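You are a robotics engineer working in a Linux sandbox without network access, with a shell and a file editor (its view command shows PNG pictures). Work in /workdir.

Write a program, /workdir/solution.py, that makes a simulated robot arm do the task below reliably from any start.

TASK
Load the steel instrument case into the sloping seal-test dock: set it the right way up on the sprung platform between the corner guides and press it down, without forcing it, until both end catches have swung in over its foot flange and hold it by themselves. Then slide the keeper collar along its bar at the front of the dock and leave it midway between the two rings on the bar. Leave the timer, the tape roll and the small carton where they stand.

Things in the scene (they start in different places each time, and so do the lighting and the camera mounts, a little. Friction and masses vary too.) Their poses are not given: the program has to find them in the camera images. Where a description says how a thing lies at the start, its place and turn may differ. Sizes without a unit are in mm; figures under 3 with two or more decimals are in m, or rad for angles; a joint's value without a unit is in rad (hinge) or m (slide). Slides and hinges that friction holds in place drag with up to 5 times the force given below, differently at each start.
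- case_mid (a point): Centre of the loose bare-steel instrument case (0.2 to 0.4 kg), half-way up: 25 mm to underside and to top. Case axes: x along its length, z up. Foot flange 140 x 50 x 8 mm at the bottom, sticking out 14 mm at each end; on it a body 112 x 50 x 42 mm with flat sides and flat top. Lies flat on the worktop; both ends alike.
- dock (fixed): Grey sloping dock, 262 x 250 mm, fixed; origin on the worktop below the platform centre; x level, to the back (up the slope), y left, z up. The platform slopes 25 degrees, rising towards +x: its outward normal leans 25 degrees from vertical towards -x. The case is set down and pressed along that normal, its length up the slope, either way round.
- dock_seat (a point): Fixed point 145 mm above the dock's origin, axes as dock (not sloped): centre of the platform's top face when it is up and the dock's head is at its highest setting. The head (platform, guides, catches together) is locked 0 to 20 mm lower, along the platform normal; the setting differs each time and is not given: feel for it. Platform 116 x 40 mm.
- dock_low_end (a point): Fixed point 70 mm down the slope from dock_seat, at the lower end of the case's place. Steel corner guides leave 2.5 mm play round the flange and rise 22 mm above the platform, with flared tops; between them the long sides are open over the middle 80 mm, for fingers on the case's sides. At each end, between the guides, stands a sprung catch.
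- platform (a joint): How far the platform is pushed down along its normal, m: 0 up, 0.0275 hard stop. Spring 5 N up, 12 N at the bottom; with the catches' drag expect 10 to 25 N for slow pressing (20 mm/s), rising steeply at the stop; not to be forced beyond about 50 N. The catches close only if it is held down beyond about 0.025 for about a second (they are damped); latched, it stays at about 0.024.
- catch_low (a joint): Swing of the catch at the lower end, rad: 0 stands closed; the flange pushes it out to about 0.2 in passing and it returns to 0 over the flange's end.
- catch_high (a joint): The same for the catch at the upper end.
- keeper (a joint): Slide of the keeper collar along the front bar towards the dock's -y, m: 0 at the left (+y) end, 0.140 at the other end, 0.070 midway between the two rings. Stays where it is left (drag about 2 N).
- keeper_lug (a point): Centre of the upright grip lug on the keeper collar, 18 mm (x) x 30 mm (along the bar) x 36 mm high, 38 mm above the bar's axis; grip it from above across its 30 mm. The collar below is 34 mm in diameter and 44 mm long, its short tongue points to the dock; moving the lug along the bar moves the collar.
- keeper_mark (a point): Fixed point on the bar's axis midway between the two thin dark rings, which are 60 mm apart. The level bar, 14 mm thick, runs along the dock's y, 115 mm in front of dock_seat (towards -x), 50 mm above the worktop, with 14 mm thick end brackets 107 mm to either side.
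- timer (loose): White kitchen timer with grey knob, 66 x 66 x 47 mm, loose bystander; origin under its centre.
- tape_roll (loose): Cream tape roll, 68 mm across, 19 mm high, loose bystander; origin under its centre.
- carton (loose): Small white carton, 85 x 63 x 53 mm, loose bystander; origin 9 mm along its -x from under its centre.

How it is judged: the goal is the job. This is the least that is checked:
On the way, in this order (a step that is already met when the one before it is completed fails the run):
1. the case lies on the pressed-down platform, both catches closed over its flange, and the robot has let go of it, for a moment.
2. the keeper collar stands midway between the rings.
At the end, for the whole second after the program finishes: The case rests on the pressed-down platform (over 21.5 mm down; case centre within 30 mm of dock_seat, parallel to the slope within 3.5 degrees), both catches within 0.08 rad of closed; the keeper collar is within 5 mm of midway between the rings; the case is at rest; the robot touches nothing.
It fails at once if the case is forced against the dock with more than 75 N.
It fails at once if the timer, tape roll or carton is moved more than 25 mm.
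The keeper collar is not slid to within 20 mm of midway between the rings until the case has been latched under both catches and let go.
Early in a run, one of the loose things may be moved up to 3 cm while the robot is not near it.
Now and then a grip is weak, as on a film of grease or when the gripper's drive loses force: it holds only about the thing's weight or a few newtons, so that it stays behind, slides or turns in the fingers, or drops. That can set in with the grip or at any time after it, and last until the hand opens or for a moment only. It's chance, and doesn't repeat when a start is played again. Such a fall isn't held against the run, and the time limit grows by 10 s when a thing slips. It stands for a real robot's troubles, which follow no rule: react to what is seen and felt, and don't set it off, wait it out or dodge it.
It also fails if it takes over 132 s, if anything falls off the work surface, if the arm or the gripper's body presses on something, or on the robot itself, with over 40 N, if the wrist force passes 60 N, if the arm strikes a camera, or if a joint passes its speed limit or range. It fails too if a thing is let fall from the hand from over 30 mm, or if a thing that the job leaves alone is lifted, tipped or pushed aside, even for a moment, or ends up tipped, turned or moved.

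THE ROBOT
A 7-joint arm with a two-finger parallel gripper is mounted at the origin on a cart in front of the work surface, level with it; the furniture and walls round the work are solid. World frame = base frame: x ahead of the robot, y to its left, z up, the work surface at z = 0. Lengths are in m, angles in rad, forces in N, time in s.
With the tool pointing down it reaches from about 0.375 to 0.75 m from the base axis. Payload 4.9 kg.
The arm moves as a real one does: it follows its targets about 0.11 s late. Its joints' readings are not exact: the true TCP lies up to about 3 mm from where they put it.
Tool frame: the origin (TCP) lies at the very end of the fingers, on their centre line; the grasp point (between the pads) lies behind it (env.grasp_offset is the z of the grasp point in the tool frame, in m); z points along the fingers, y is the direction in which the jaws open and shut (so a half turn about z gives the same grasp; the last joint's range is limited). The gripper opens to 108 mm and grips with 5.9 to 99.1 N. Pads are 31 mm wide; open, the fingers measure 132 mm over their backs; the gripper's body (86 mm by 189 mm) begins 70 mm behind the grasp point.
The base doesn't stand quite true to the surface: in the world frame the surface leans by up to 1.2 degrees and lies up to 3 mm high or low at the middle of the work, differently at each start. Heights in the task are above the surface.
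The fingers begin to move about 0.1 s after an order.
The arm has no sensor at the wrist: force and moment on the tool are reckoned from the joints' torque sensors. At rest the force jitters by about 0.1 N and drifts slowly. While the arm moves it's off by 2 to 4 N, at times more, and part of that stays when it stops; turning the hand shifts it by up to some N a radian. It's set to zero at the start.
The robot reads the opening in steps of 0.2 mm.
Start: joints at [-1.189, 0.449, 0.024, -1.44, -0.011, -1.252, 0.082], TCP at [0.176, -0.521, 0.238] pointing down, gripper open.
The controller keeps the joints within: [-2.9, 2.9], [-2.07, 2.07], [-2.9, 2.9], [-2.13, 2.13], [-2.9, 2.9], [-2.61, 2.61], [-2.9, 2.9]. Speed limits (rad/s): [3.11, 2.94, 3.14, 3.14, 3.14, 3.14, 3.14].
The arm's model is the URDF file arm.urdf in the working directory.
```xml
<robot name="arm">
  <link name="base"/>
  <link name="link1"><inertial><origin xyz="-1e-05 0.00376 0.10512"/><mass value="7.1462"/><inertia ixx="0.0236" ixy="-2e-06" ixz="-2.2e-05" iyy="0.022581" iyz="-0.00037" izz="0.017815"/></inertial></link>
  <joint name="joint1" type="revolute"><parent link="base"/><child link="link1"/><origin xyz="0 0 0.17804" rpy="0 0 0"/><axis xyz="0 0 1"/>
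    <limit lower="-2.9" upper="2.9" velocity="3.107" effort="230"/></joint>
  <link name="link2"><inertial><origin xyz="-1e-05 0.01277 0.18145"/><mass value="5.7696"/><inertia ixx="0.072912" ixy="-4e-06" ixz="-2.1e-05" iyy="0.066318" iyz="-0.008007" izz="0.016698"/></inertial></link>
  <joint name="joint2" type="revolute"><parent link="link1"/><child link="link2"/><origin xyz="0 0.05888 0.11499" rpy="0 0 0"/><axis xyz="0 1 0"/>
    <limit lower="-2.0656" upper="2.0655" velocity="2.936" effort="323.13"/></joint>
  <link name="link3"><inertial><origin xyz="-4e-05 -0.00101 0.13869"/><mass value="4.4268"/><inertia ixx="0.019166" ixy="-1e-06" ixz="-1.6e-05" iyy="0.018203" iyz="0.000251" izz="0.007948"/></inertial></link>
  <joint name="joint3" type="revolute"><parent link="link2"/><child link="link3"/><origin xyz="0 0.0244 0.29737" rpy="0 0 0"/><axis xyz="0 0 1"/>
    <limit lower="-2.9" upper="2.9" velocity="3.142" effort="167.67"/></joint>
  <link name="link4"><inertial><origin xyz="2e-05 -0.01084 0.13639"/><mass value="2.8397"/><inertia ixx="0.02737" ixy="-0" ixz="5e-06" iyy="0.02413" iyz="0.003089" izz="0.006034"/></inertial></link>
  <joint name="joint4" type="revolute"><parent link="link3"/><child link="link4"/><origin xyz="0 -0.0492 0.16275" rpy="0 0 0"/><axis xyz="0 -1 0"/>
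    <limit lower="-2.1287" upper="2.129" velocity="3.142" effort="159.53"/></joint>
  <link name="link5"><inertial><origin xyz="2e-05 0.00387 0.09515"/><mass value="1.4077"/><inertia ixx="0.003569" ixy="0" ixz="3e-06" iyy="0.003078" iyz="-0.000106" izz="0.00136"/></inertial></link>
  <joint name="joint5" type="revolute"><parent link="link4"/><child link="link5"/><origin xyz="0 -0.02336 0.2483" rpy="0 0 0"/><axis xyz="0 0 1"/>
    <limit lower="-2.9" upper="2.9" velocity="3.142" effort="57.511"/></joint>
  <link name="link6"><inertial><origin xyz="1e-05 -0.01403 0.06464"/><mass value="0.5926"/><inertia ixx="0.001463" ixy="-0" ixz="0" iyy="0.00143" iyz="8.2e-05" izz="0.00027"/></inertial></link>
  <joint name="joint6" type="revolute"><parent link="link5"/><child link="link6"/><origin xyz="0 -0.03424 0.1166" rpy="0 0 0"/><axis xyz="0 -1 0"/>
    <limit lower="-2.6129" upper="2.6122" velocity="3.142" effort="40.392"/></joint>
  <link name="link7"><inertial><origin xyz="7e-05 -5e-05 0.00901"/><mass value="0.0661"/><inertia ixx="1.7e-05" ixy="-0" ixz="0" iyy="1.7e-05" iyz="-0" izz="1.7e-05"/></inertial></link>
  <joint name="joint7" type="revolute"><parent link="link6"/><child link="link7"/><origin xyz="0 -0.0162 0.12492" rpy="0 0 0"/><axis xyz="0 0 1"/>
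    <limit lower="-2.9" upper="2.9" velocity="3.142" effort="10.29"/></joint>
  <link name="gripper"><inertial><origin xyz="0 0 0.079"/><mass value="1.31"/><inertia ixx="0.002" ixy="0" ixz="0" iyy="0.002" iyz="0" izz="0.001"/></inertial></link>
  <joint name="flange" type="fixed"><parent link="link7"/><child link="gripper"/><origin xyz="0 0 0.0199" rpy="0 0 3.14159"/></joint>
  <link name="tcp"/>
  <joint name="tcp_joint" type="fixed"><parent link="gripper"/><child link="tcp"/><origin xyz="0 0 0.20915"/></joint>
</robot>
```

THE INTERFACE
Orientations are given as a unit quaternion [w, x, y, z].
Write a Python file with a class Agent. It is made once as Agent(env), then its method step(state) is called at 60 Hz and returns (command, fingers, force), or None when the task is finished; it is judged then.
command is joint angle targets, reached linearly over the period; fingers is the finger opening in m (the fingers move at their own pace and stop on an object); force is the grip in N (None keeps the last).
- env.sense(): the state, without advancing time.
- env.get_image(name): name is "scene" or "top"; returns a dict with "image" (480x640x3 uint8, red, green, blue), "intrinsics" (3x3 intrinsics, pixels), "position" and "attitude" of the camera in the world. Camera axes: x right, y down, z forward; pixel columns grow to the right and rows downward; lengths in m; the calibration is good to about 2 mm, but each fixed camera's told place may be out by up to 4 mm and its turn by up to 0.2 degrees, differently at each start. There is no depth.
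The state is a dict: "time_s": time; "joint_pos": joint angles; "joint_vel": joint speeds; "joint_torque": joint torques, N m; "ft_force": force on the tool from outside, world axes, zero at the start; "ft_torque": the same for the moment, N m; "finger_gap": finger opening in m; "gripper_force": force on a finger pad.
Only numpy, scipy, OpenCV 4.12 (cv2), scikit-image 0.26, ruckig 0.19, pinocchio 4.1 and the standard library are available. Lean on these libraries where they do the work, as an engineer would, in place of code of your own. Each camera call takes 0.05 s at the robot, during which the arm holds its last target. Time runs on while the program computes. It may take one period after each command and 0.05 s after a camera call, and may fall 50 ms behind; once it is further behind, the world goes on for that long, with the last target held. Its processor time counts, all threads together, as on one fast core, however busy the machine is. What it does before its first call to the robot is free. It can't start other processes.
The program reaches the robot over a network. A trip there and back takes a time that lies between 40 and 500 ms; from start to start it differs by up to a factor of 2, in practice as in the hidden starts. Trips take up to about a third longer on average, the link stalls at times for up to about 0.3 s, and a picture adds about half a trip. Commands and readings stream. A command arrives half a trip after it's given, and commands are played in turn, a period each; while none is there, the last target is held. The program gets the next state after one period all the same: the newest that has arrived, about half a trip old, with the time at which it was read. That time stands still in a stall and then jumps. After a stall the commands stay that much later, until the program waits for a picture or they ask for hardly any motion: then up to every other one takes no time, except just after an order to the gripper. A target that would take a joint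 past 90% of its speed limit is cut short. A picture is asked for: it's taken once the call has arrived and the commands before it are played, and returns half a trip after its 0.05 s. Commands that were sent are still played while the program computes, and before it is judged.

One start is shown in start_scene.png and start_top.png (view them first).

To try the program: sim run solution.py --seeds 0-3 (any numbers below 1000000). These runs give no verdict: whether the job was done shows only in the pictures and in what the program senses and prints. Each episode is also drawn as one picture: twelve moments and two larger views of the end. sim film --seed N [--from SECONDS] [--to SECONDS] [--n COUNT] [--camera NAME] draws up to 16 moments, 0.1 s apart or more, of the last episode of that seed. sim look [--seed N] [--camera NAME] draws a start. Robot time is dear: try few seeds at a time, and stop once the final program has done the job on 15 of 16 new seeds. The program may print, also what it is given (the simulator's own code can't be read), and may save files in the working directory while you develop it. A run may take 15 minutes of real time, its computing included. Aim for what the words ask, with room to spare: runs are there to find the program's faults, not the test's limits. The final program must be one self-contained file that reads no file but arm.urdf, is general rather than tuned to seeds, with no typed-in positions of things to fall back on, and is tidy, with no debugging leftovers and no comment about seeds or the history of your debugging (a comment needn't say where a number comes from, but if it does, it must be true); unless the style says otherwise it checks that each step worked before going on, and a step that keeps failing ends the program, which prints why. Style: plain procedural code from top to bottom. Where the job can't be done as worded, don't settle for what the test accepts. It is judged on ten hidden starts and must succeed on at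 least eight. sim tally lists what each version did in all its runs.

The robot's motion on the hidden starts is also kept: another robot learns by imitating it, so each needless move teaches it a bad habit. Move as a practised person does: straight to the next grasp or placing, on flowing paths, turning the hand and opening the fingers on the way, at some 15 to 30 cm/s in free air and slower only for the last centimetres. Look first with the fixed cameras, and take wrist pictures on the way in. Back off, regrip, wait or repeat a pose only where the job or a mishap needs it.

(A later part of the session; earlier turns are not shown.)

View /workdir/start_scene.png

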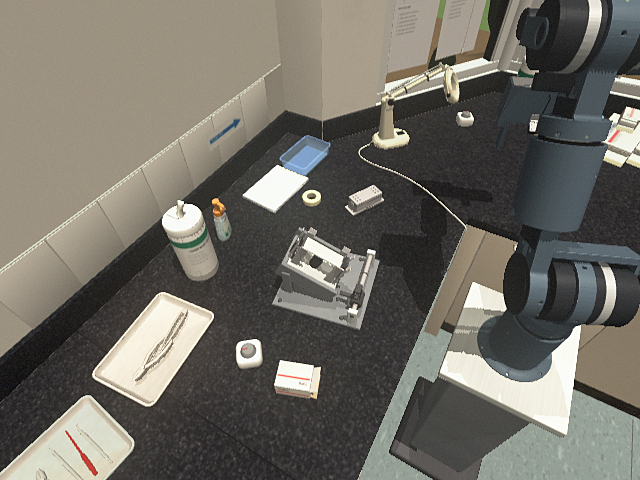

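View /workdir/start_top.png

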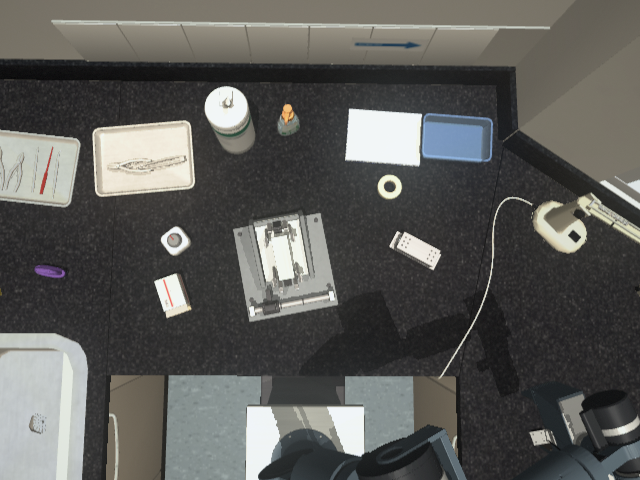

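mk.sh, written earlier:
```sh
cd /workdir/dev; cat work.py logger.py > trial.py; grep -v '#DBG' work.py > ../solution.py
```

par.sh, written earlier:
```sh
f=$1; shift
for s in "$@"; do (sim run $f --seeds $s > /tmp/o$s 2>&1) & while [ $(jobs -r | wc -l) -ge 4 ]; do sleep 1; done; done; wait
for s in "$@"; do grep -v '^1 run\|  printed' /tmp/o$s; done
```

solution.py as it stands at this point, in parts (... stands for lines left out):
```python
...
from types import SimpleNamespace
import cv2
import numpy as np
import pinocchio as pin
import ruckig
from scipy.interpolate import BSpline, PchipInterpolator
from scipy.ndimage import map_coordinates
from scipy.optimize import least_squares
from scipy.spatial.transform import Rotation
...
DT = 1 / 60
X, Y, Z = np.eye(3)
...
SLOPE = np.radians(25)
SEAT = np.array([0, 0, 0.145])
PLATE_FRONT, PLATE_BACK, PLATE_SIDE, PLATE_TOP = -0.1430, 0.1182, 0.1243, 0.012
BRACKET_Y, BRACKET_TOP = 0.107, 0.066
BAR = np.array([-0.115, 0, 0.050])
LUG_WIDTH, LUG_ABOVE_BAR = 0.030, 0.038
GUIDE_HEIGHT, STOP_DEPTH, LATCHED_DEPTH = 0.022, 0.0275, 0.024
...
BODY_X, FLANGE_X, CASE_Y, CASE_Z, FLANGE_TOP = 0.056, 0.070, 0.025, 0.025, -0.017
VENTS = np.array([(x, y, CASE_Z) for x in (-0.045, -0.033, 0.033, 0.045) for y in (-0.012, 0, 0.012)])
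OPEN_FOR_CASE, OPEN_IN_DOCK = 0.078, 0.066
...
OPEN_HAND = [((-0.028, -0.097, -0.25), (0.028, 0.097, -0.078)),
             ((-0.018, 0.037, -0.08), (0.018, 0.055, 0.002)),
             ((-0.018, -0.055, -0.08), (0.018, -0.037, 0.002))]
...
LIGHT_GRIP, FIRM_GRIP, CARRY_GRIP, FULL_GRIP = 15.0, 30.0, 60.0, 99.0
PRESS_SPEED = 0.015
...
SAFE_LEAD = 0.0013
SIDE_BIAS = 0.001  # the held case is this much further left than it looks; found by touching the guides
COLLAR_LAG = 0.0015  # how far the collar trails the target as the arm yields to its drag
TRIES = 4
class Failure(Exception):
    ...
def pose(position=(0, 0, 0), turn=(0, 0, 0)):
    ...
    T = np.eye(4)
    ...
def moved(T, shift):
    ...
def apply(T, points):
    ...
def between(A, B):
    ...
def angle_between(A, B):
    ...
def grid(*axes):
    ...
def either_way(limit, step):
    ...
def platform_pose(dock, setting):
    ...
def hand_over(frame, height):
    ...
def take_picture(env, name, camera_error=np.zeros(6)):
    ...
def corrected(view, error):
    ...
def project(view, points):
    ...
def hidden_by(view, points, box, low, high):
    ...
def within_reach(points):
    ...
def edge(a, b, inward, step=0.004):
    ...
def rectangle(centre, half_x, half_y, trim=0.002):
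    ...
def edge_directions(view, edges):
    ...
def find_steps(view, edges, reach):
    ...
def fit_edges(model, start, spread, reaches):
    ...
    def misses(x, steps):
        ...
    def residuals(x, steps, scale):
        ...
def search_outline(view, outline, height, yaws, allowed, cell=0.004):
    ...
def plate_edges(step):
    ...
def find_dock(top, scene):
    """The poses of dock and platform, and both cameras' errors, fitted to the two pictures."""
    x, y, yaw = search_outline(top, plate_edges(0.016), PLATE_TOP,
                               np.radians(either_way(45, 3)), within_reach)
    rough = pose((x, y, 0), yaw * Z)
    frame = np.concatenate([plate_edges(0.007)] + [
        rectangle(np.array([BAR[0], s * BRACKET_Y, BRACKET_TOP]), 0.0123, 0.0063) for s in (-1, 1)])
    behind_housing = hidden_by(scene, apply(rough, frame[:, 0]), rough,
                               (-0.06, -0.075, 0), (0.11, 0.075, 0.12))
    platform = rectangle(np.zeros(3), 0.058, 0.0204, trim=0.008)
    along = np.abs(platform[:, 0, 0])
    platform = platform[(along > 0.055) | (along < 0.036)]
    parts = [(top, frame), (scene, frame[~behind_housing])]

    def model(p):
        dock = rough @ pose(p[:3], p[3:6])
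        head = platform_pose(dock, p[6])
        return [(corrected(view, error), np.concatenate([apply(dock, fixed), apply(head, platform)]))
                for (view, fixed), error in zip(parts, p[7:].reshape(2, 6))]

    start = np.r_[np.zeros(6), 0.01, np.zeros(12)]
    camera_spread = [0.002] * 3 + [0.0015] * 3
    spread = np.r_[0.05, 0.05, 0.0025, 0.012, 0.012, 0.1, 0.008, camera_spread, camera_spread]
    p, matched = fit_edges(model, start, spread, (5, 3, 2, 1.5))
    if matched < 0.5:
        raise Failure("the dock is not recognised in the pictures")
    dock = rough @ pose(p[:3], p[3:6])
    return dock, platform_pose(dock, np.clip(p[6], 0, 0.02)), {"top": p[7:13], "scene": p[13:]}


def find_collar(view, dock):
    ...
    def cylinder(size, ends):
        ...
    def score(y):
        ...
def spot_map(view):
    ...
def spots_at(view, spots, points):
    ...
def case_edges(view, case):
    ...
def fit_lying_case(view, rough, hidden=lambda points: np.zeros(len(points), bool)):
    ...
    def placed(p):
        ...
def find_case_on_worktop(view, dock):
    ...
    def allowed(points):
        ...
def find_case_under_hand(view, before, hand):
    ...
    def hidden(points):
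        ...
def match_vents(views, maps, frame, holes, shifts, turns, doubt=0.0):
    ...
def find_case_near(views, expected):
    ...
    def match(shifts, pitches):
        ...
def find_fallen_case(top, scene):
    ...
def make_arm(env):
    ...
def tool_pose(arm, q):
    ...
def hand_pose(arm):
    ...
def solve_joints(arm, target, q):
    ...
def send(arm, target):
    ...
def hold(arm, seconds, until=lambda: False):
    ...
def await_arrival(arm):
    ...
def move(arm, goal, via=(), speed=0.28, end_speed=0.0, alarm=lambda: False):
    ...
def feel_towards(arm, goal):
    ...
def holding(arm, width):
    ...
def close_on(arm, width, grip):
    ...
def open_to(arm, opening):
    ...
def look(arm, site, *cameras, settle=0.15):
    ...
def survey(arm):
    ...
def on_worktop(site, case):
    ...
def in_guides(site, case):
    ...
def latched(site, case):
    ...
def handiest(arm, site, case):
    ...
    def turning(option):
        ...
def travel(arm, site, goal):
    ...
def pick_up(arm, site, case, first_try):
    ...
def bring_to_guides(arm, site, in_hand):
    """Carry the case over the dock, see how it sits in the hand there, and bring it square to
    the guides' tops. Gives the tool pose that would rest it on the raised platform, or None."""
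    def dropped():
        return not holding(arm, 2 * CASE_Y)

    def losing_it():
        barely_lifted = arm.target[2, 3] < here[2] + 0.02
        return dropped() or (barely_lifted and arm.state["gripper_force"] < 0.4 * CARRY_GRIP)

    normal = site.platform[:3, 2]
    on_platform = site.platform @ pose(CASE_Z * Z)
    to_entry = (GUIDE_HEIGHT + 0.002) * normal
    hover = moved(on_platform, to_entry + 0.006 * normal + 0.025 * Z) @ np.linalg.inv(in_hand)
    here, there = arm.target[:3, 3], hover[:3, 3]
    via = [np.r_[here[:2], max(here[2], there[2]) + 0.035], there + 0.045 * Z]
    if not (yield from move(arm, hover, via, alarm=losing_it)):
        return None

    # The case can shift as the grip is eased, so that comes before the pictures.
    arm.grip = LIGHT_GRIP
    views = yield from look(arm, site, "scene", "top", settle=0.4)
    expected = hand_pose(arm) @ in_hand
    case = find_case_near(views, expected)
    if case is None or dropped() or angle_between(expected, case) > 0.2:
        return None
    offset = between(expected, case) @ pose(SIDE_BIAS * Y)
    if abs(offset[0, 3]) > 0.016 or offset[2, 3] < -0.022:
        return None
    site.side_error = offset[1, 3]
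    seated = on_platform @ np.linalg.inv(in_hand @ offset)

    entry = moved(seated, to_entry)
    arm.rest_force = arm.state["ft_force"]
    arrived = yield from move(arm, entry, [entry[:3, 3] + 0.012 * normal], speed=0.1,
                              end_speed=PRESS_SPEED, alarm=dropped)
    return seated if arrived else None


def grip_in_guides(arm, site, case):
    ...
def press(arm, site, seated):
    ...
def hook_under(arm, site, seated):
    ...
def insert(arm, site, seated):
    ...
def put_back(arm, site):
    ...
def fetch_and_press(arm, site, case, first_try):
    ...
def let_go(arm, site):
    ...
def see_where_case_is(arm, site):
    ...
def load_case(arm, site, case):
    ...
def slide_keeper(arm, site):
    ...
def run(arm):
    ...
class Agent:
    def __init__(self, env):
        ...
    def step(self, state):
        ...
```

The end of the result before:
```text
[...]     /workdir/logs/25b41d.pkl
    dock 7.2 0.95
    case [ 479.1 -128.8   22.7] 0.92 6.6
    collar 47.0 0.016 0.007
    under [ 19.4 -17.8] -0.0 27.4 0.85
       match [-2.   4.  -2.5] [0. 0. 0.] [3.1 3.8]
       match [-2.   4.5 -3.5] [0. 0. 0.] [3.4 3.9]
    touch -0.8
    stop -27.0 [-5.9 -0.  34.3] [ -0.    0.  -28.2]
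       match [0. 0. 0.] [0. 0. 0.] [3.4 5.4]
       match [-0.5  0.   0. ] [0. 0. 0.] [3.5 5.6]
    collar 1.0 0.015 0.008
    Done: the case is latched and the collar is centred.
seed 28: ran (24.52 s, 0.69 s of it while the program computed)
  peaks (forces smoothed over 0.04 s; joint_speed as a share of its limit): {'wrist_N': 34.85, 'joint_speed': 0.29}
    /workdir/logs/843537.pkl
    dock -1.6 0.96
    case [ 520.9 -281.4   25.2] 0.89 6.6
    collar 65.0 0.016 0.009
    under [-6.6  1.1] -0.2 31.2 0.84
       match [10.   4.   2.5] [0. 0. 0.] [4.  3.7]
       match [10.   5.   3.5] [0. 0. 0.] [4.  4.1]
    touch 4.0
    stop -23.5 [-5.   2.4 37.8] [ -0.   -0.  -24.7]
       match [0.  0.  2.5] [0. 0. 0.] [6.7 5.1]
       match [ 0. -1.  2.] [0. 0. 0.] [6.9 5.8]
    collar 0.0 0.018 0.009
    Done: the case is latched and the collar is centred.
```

```bash
cd /workdir && sed -i 's/platform_pose(dock, np.clip(p\[6\], 0, 0.02))/platform_pose(dock, p[6])/; s/abs(offset\[0, 3\]) > 0.016/abs(offset[0, 3]) > 0.018/' dev/work.py && sh dev/mk.sh && python3 -m pyflakes solution.py; grep -n 'DBG\|seed\|info' solution.py; sed -n 1,52p solution.py; md5sum solution.py; bash dev/par.sh solution.py 100 101 102 103
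```

```text
"""Load the instrument case into the sloping dock, latch it, then centre the keeper collar.

The job is the generator `run`, near the end of the file; it yields one command per period.
Poses are 4x4 matrices in the world frame; lengths are in m, angles in rad, forces in N.
"""
from types import SimpleNamespace

import cv2
import numpy as np
import pinocchio as pin
import ruckig
from scipy.interpolate import BSpline, PchipInterpolator
from scipy.ndimage import map_coordinates
from scipy.optimize import least_squares
from scipy.spatial.transform import Rotation

cv2.setNumThreads(1)

DT = 1 / 60
X, Y, Z = np.eye(3)

# The dock, in its own frame. Plate and bracket sizes were measured in camera pictures.
SLOPE = np.radians(25)
SEAT = np.array([0, 0, 0.145])
PLATE_FRONT, PLATE_BACK, PLATE_SIDE, PLATE_TOP = -0.1430, 0.1182, 0.1243, 0.012
BRACKET_Y, BRACKET_TOP = 0.107, 0.066
BAR = np.array([-0.115, 0, 0.050])
LUG_WIDTH, LUG_ABOVE_BAR = 0.030, 0.038
GUIDE_HEIGHT, STOP_DEPTH, LATCHED_DEPTH = 0.022, 0.0275, 0.024

# The case, about its centre. The vent holes in its top were measured in camera pictures.
BODY_X, FLANGE_X, CASE_Y, CASE_Z, FLANGE_TOP = 0.056, 0.070, 0.025, 0.025, -0.017
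VENTS = np.array([(x, y, CASE_Z) for x in (-0.045, -0.033, 0.033, 0.045) for y in (-0.012, 0, 0.012)])

OPEN_FOR_CASE, OPEN_IN_DOCK = 0.078, 0.066
# Boxes in the tool frame round the gripper's body and the fingers open for the case.
OPEN_HAND = [((-0.028, -0.097, -0.25), (0.028, 0.097, -0.078)),
             ((-0.018, 0.037, -0.08), (0.018, 0.055, 0.002)),
             ((-0.018, -0.055, -0.08), (0.018, -0.037, 0.002))]
# The light grip lets the case slide and turn in the fingers before it can be forced.
LIGHT_GRIP, FIRM_GRIP, CARRY_GRIP, FULL_GRIP = 15.0, 30.0, 60.0, 99.0
PRESS_SPEED = 0.015
# Readings come late and the arm is stiff (about 20 N/mm along the fingers), so where something
# hard may be met the target runs at most this far ahead of the last known position.
SAFE_LEAD = 0.0013
SIDE_BIAS = 0.001  # the held case is this much further left than it looks; found by touching the guides
COLLAR_LAG = 0.0015  # how far the collar trails the target as the arm yields to its drag
TRIES = 4


class Failure(Exception):
    """A step cannot be completed; the message says why."""
2f97349e627099ee2ba82b50d78e8e3a  solution.py
seed 100: ran (26.63 s, 0.72 s of it while the program computed)
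  peaks (forces smoothed over 0.04 s; joint_speed as a share of its limit): {'wrist_N': 35.09, 'joint_speed': 0.36}
    Done: the case is latched and the collar is centred.
seed 100 drawn, picture: /workdir/pics/film_82_100.png
seed 101: ran (25.44 s, 0.88 s of it while the program computed)
  peaks (forces smoothed over 0.04 s; joint_speed as a share of its limit): {'wrist_N': 35.03, 'joint_speed': 0.35}
    Done: the case is latched and the collar is centred.
seed 101 drawn, picture: /workdir/pics/film_79_101.png
seed 102: ran (26.99 s, 0.82 s of it while the program computed)
  peaks (forces smoothed over 0.04 s; joint_speed as a share of its limit): {'wrist_N': 29.56, 'joint_speed': 0.34}
    Done: the case is latched and the collar is centred.
seed 102 drawn, picture: /workdir/pics/film_81_102.png
seed 103: ran (26.55 s, 0.57 s of it while the program computed)
  peaks (forces smoothed over 0.04 s; joint_speed as a share of its limit): {'wrist_N': 32.97, 'joint_speed': 0.39}
    Done: the case is latched and the collar is centred.
seed 103 drawn, picture: /workdir/pics/film_80_103.png
```

View /workdir/pics/film_82_100.png

```bash
cd /workdir && bash dev/par.sh solution.py 104 105 106 107
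```

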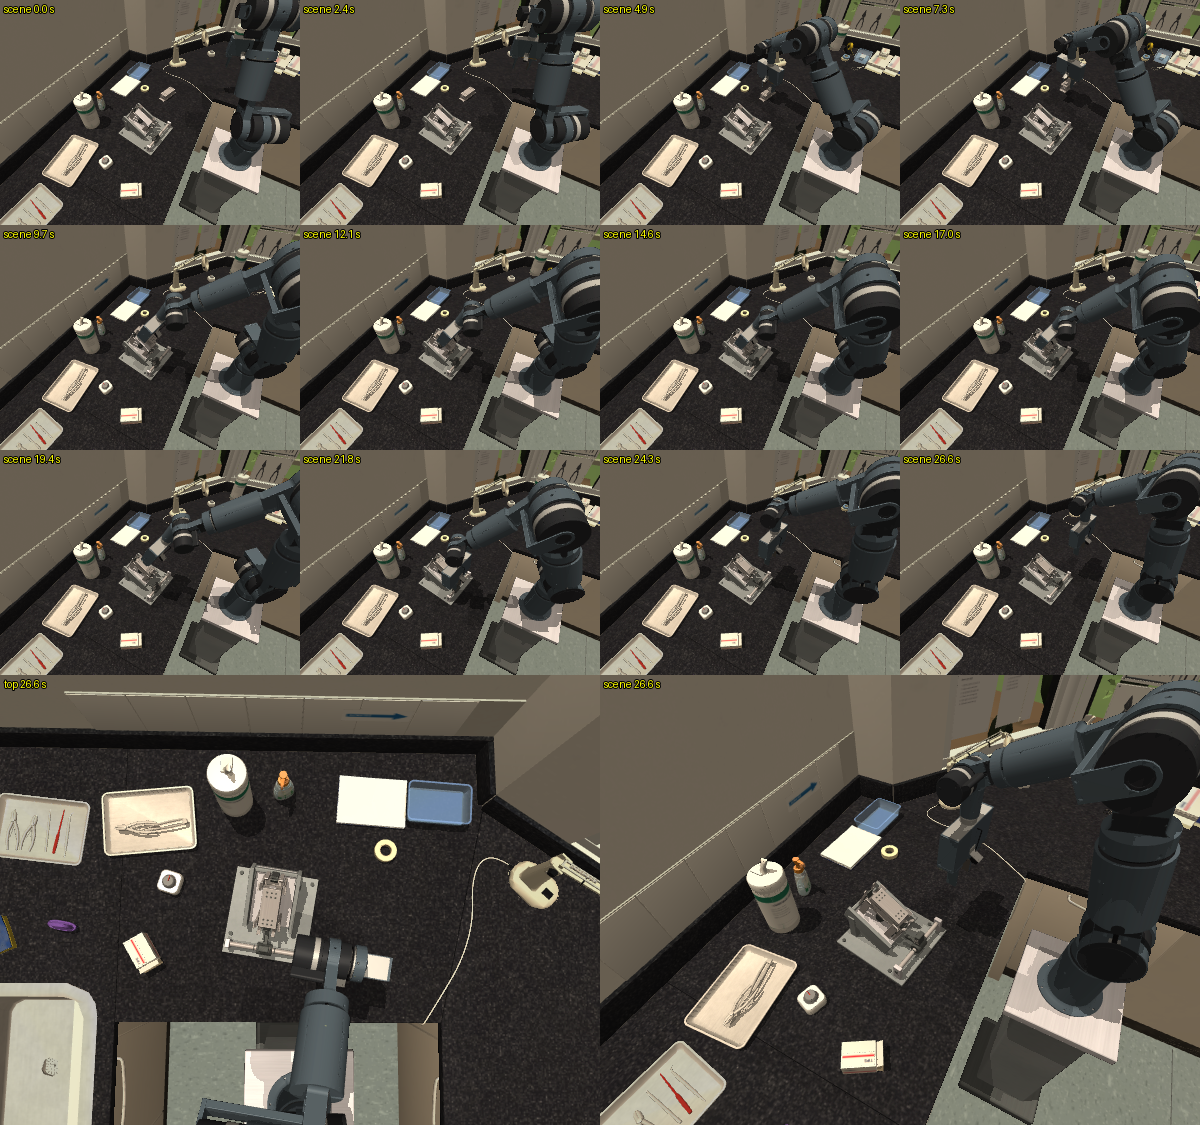

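```text
seed 104: ran (25.18 s, 0.63 s of it while the program computed)
  peaks (forces smoothed over 0.04 s; joint_speed as a share of its limit): {'wrist_N': 30.39, 'joint_speed': 0.3}
    Done: the case is latched and the collar is centred.
seed 104 drawn, picture: /workdir/pics/film_84_104.png
seed 105: ran (32.46 s, 0.64 s of it while the program computed)
  peaks (forces smoothed over 0.04 s; joint_speed as a share of its limit): {'wrist_N': 33.41, 'joint_speed': 0.28}
    Loading the case, try 1: put back.
    Done: the case is latched and the collar is centred.
seed 105 drawn, picture: /workdir/pics/film_85_105.png
seed 106: ran (25.93 s, 0.42 s of it while the program computed)
  peaks (forces smoothed over 0.04 s; joint_speed as a share of its limit): {'wrist_N': 30.46, 'joint_speed': 0.44}
    Done: the case is latched and the collar is centred.
seed 106 drawn, picture: /workdir/pics/film_83_106.png
seed 107: ran (26.57 s, 0.45 s of it while the program computed)
  peaks (forces smoothed over 0.04 s; joint_speed as a share of its limit): {'wrist_N': 35.04, 'joint_speed': 0.37}
    Done: the case is latched and the collar is centred.
seed 107 drawn, picture: /workdir/pics/film_86_107.png
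```

```bash
cd /workdir && sim film --seed 105 --from 4 --to 13 --n 12; bash dev/par.sh solution.py 108 109 110 111
```

```text
picture: /workdir/pics/part_11_105.png
seed 108: ran (28.02 s, 0.58 s of it while the program computed)
  peaks (forces smoothed over 0.04 s; joint_speed as a share of its limit): {'wrist_N': 29.31, 'joint_speed': 0.52}
    Done: the case is latched and the collar is centred.
seed 108 drawn, picture: /workdir/pics/film_87_108.png
seed 109: ran (27.32 s, 0.57 s of it while the program computed)
  peaks (forces smoothed over 0.04 s; joint_speed as a share of its limit): {'wrist_N': 30.42, 'joint_speed': 0.37}
    Done: the case is latched and the collar is centred.
seed 109 drawn, picture: /workdir/pics/film_88_109.png
seed 110: ran (27.96 s, 0.43 s of it while the program computed)
  peaks (forces smoothed over 0.04 s; joint_speed as a share of its limit): {'wrist_N': 32.05, 'joint_speed': 0.28}
    Done: the case is latched and the collar is centred.
seed 110 drawn, picture: /workdir/pics/film_90_110.png
seed 111: ran (28.48 s, 0.64 s of it while the program computed)
  peaks (forces smoothed over 0.04 s; joint_speed as a share of its limit): {'wrist_N': 32.76, 'joint_speed': 0.24}
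    Done: the case is latched and the collar is centred.
seed 111 drawn, picture: /workdir/pics/film_89_111.png
```

View /workdir/pics/part_11_105.png

```bash
cd /workdir && bash dev/par.sh solution.py 112 113 114 115; sim tally | tail -14
```

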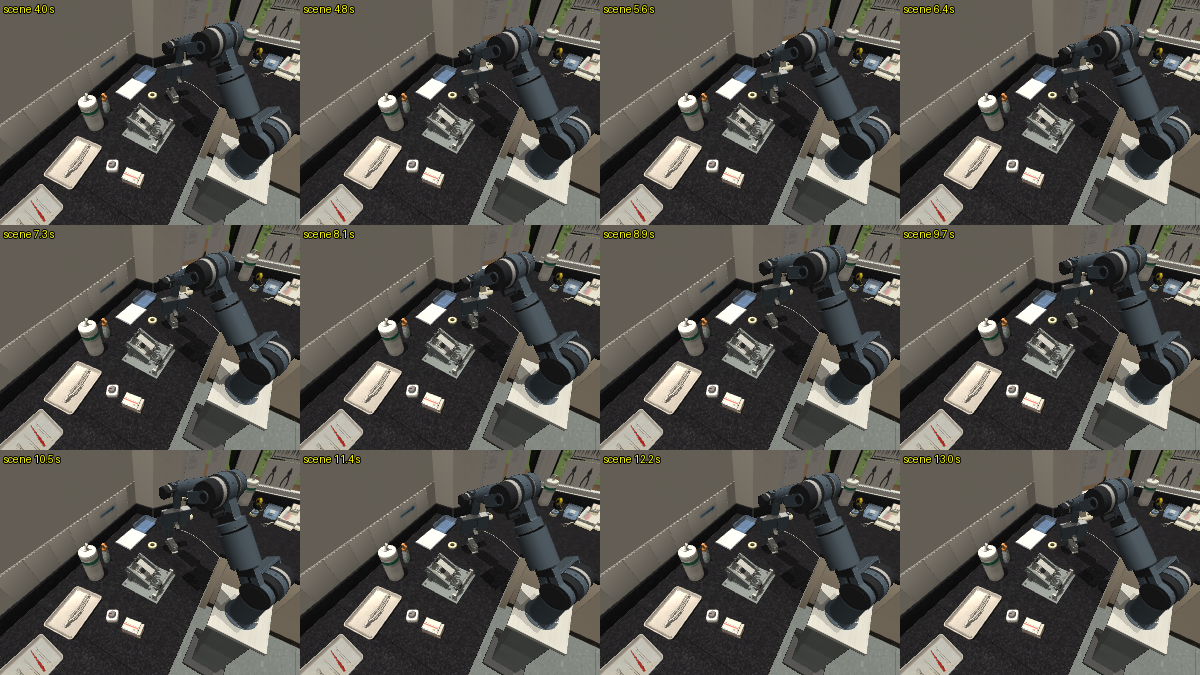

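```text
seed 112: ran (27.57 s, 0.54 s of it while the program computed)
  peaks (forces smoothed over 0.04 s; joint_speed as a share of its limit): {'wrist_N': 32.71, 'joint_speed': 0.26}
    Done: the case is latched and the collar is centred.
seed 112 drawn, picture: /workdir/pics/film_91_112.png
seed 113: ran (28.66 s, 0.87 s of it while the program computed)
  peaks (forces smoothed over 0.04 s; joint_speed as a share of its limit): {'wrist_N': 31.33, 'joint_speed': 0.26}
    Done: the case is latched and the collar is centred.
seed 113 drawn, picture: /workdir/pics/film_92_113.png
seed 114: ran (26.63 s, 0.94 s of it while the program computed)
  peaks (forces smoothed over 0.04 s; joint_speed as a share of its limit): {'wrist_N': 29.04, 'joint_speed': 0.4}
    Done: the case is latched and the collar is centred.
seed 114 drawn, picture: /workdir/pics/film_93_114.png
seed 115: ran (25.88 s, 0.87 s of it while the program computed)
  peaks (forces smoothed over 0.04 s; joint_speed as a share of its limit): {'wrist_N': 34.07, 'joint_speed': 0.34}
    Done: the case is latched and the collar is centred.
seed 115 drawn, picture: /workdir/pics/film_94_115.png
versions 1-11: 46 runs
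version 12, dev/trial.py: 8 runs, on seeds 10-17; peak wrist force 38 N, highest fall 0 mm, largest shift of a thing to be left alone 0 mm
version 13, dev/trial.py: 4 runs, on seeds 3,7,11,15; peak wrist force 16 N, highest fall 0 mm, largest shift of a thing to be left alone 0 mm
version 14, dev/trial.py: 2 runs, on seeds 11,15; peak wrist force 5 N, highest fall 0 mm, largest shift of a thing to be left alone 0 mm
version 15, dev/trial.py: 2 runs, on seeds 12,15; peak wrist force 30 N, highest fall 0 mm, largest shift of a thing to be left alone 0 mm
version 16, dev/trial.py: 4 runs, on seeds 2,11,15,17; peak wrist force 42 N, highest fall 0 mm, largest shift of a thing to be left alone 0 mm
version 17, dev/x2.py: 1 runs, on seeds 19; peak wrist force 33 N, highest fall 0 mm, largest shift of a thing to be left alone 0 mm
version 18, dev/x1.py: 1 runs, on seeds 18; peak wrist force 33 N, highest fall 0 mm, largest shift of a thing to be left alone 0 mm
version 19, dev/x3.py: 1 runs, on seeds 20; peak wrist force 36 N, highest fall 0 mm, largest shift of a thing to be left alone 0 mm
version 20, dev/x4.py: 1 runs, on seeds 21; peak wrist force 27 N, highest fall 0 mm, largest shift of a thing to be left alone 0 mm
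version 21, dev/trial.py: 4 runs, on seeds 22-25; peak wrist force 34 N, highest fall 0 mm, largest shift of a thing to be left alone 0 mm
version 22, dev/trial.py: 4 runs, on seeds 25-28; peak wrist force 35 N, highest fall 0 mm, largest shift of a thing to be left alone 0 mm
version 23, solution.py as it stands: 16 runs, on seeds 100-115; peak wrist force 35 N, highest fall 0 mm, largest shift of a thing to be left alone 0 mm
```

```bash
cd /workdir && python3 - <<'E'
import cv2,glob,numpy as np
T=[]
for s in range(100,116):
    im=cv2.imread(glob.glob(f'pics/film_*_{s}.png')[0])
    c=cv2.resize(im[835:1005,185:375],None,fx=2.3,fy=2.3,interpolation=cv2.INTER_CUBIC); cv2.putText(c,str(s),(5,20),0,.7,(0,255,255),2); T.append(c)
cv2.imwrite('/tmp/m.png',np.vstack([np.hstack(T[k:k+4]) for k in range(0,16,4)]))
E
md5sum solution.py
```

View /tmp/m.png

```text
2f97349e627099ee2ba82b50d78e8e3a  solution.py
```

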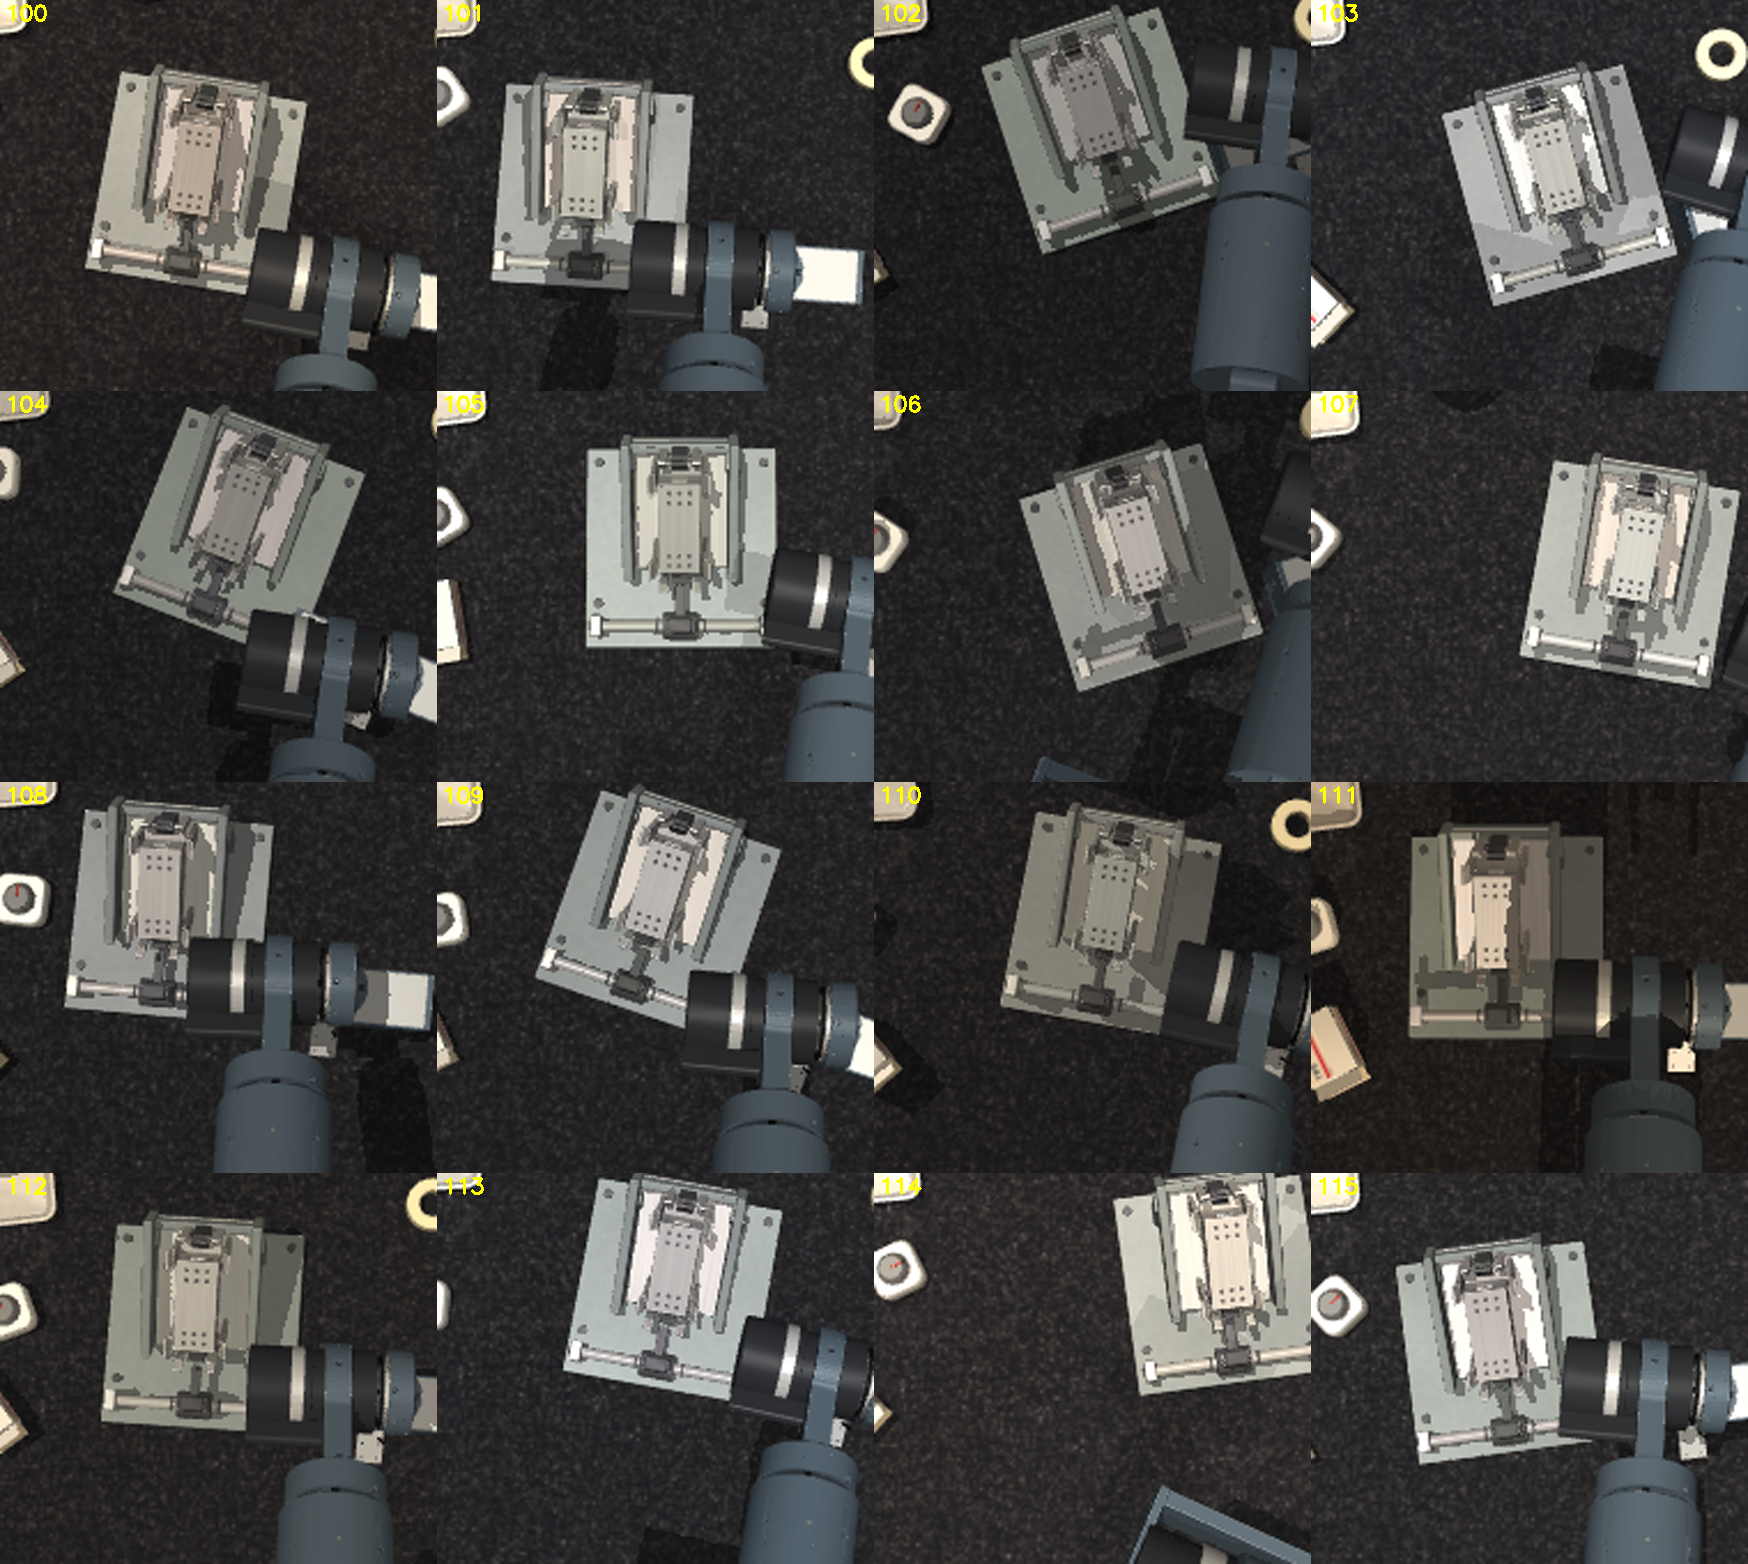

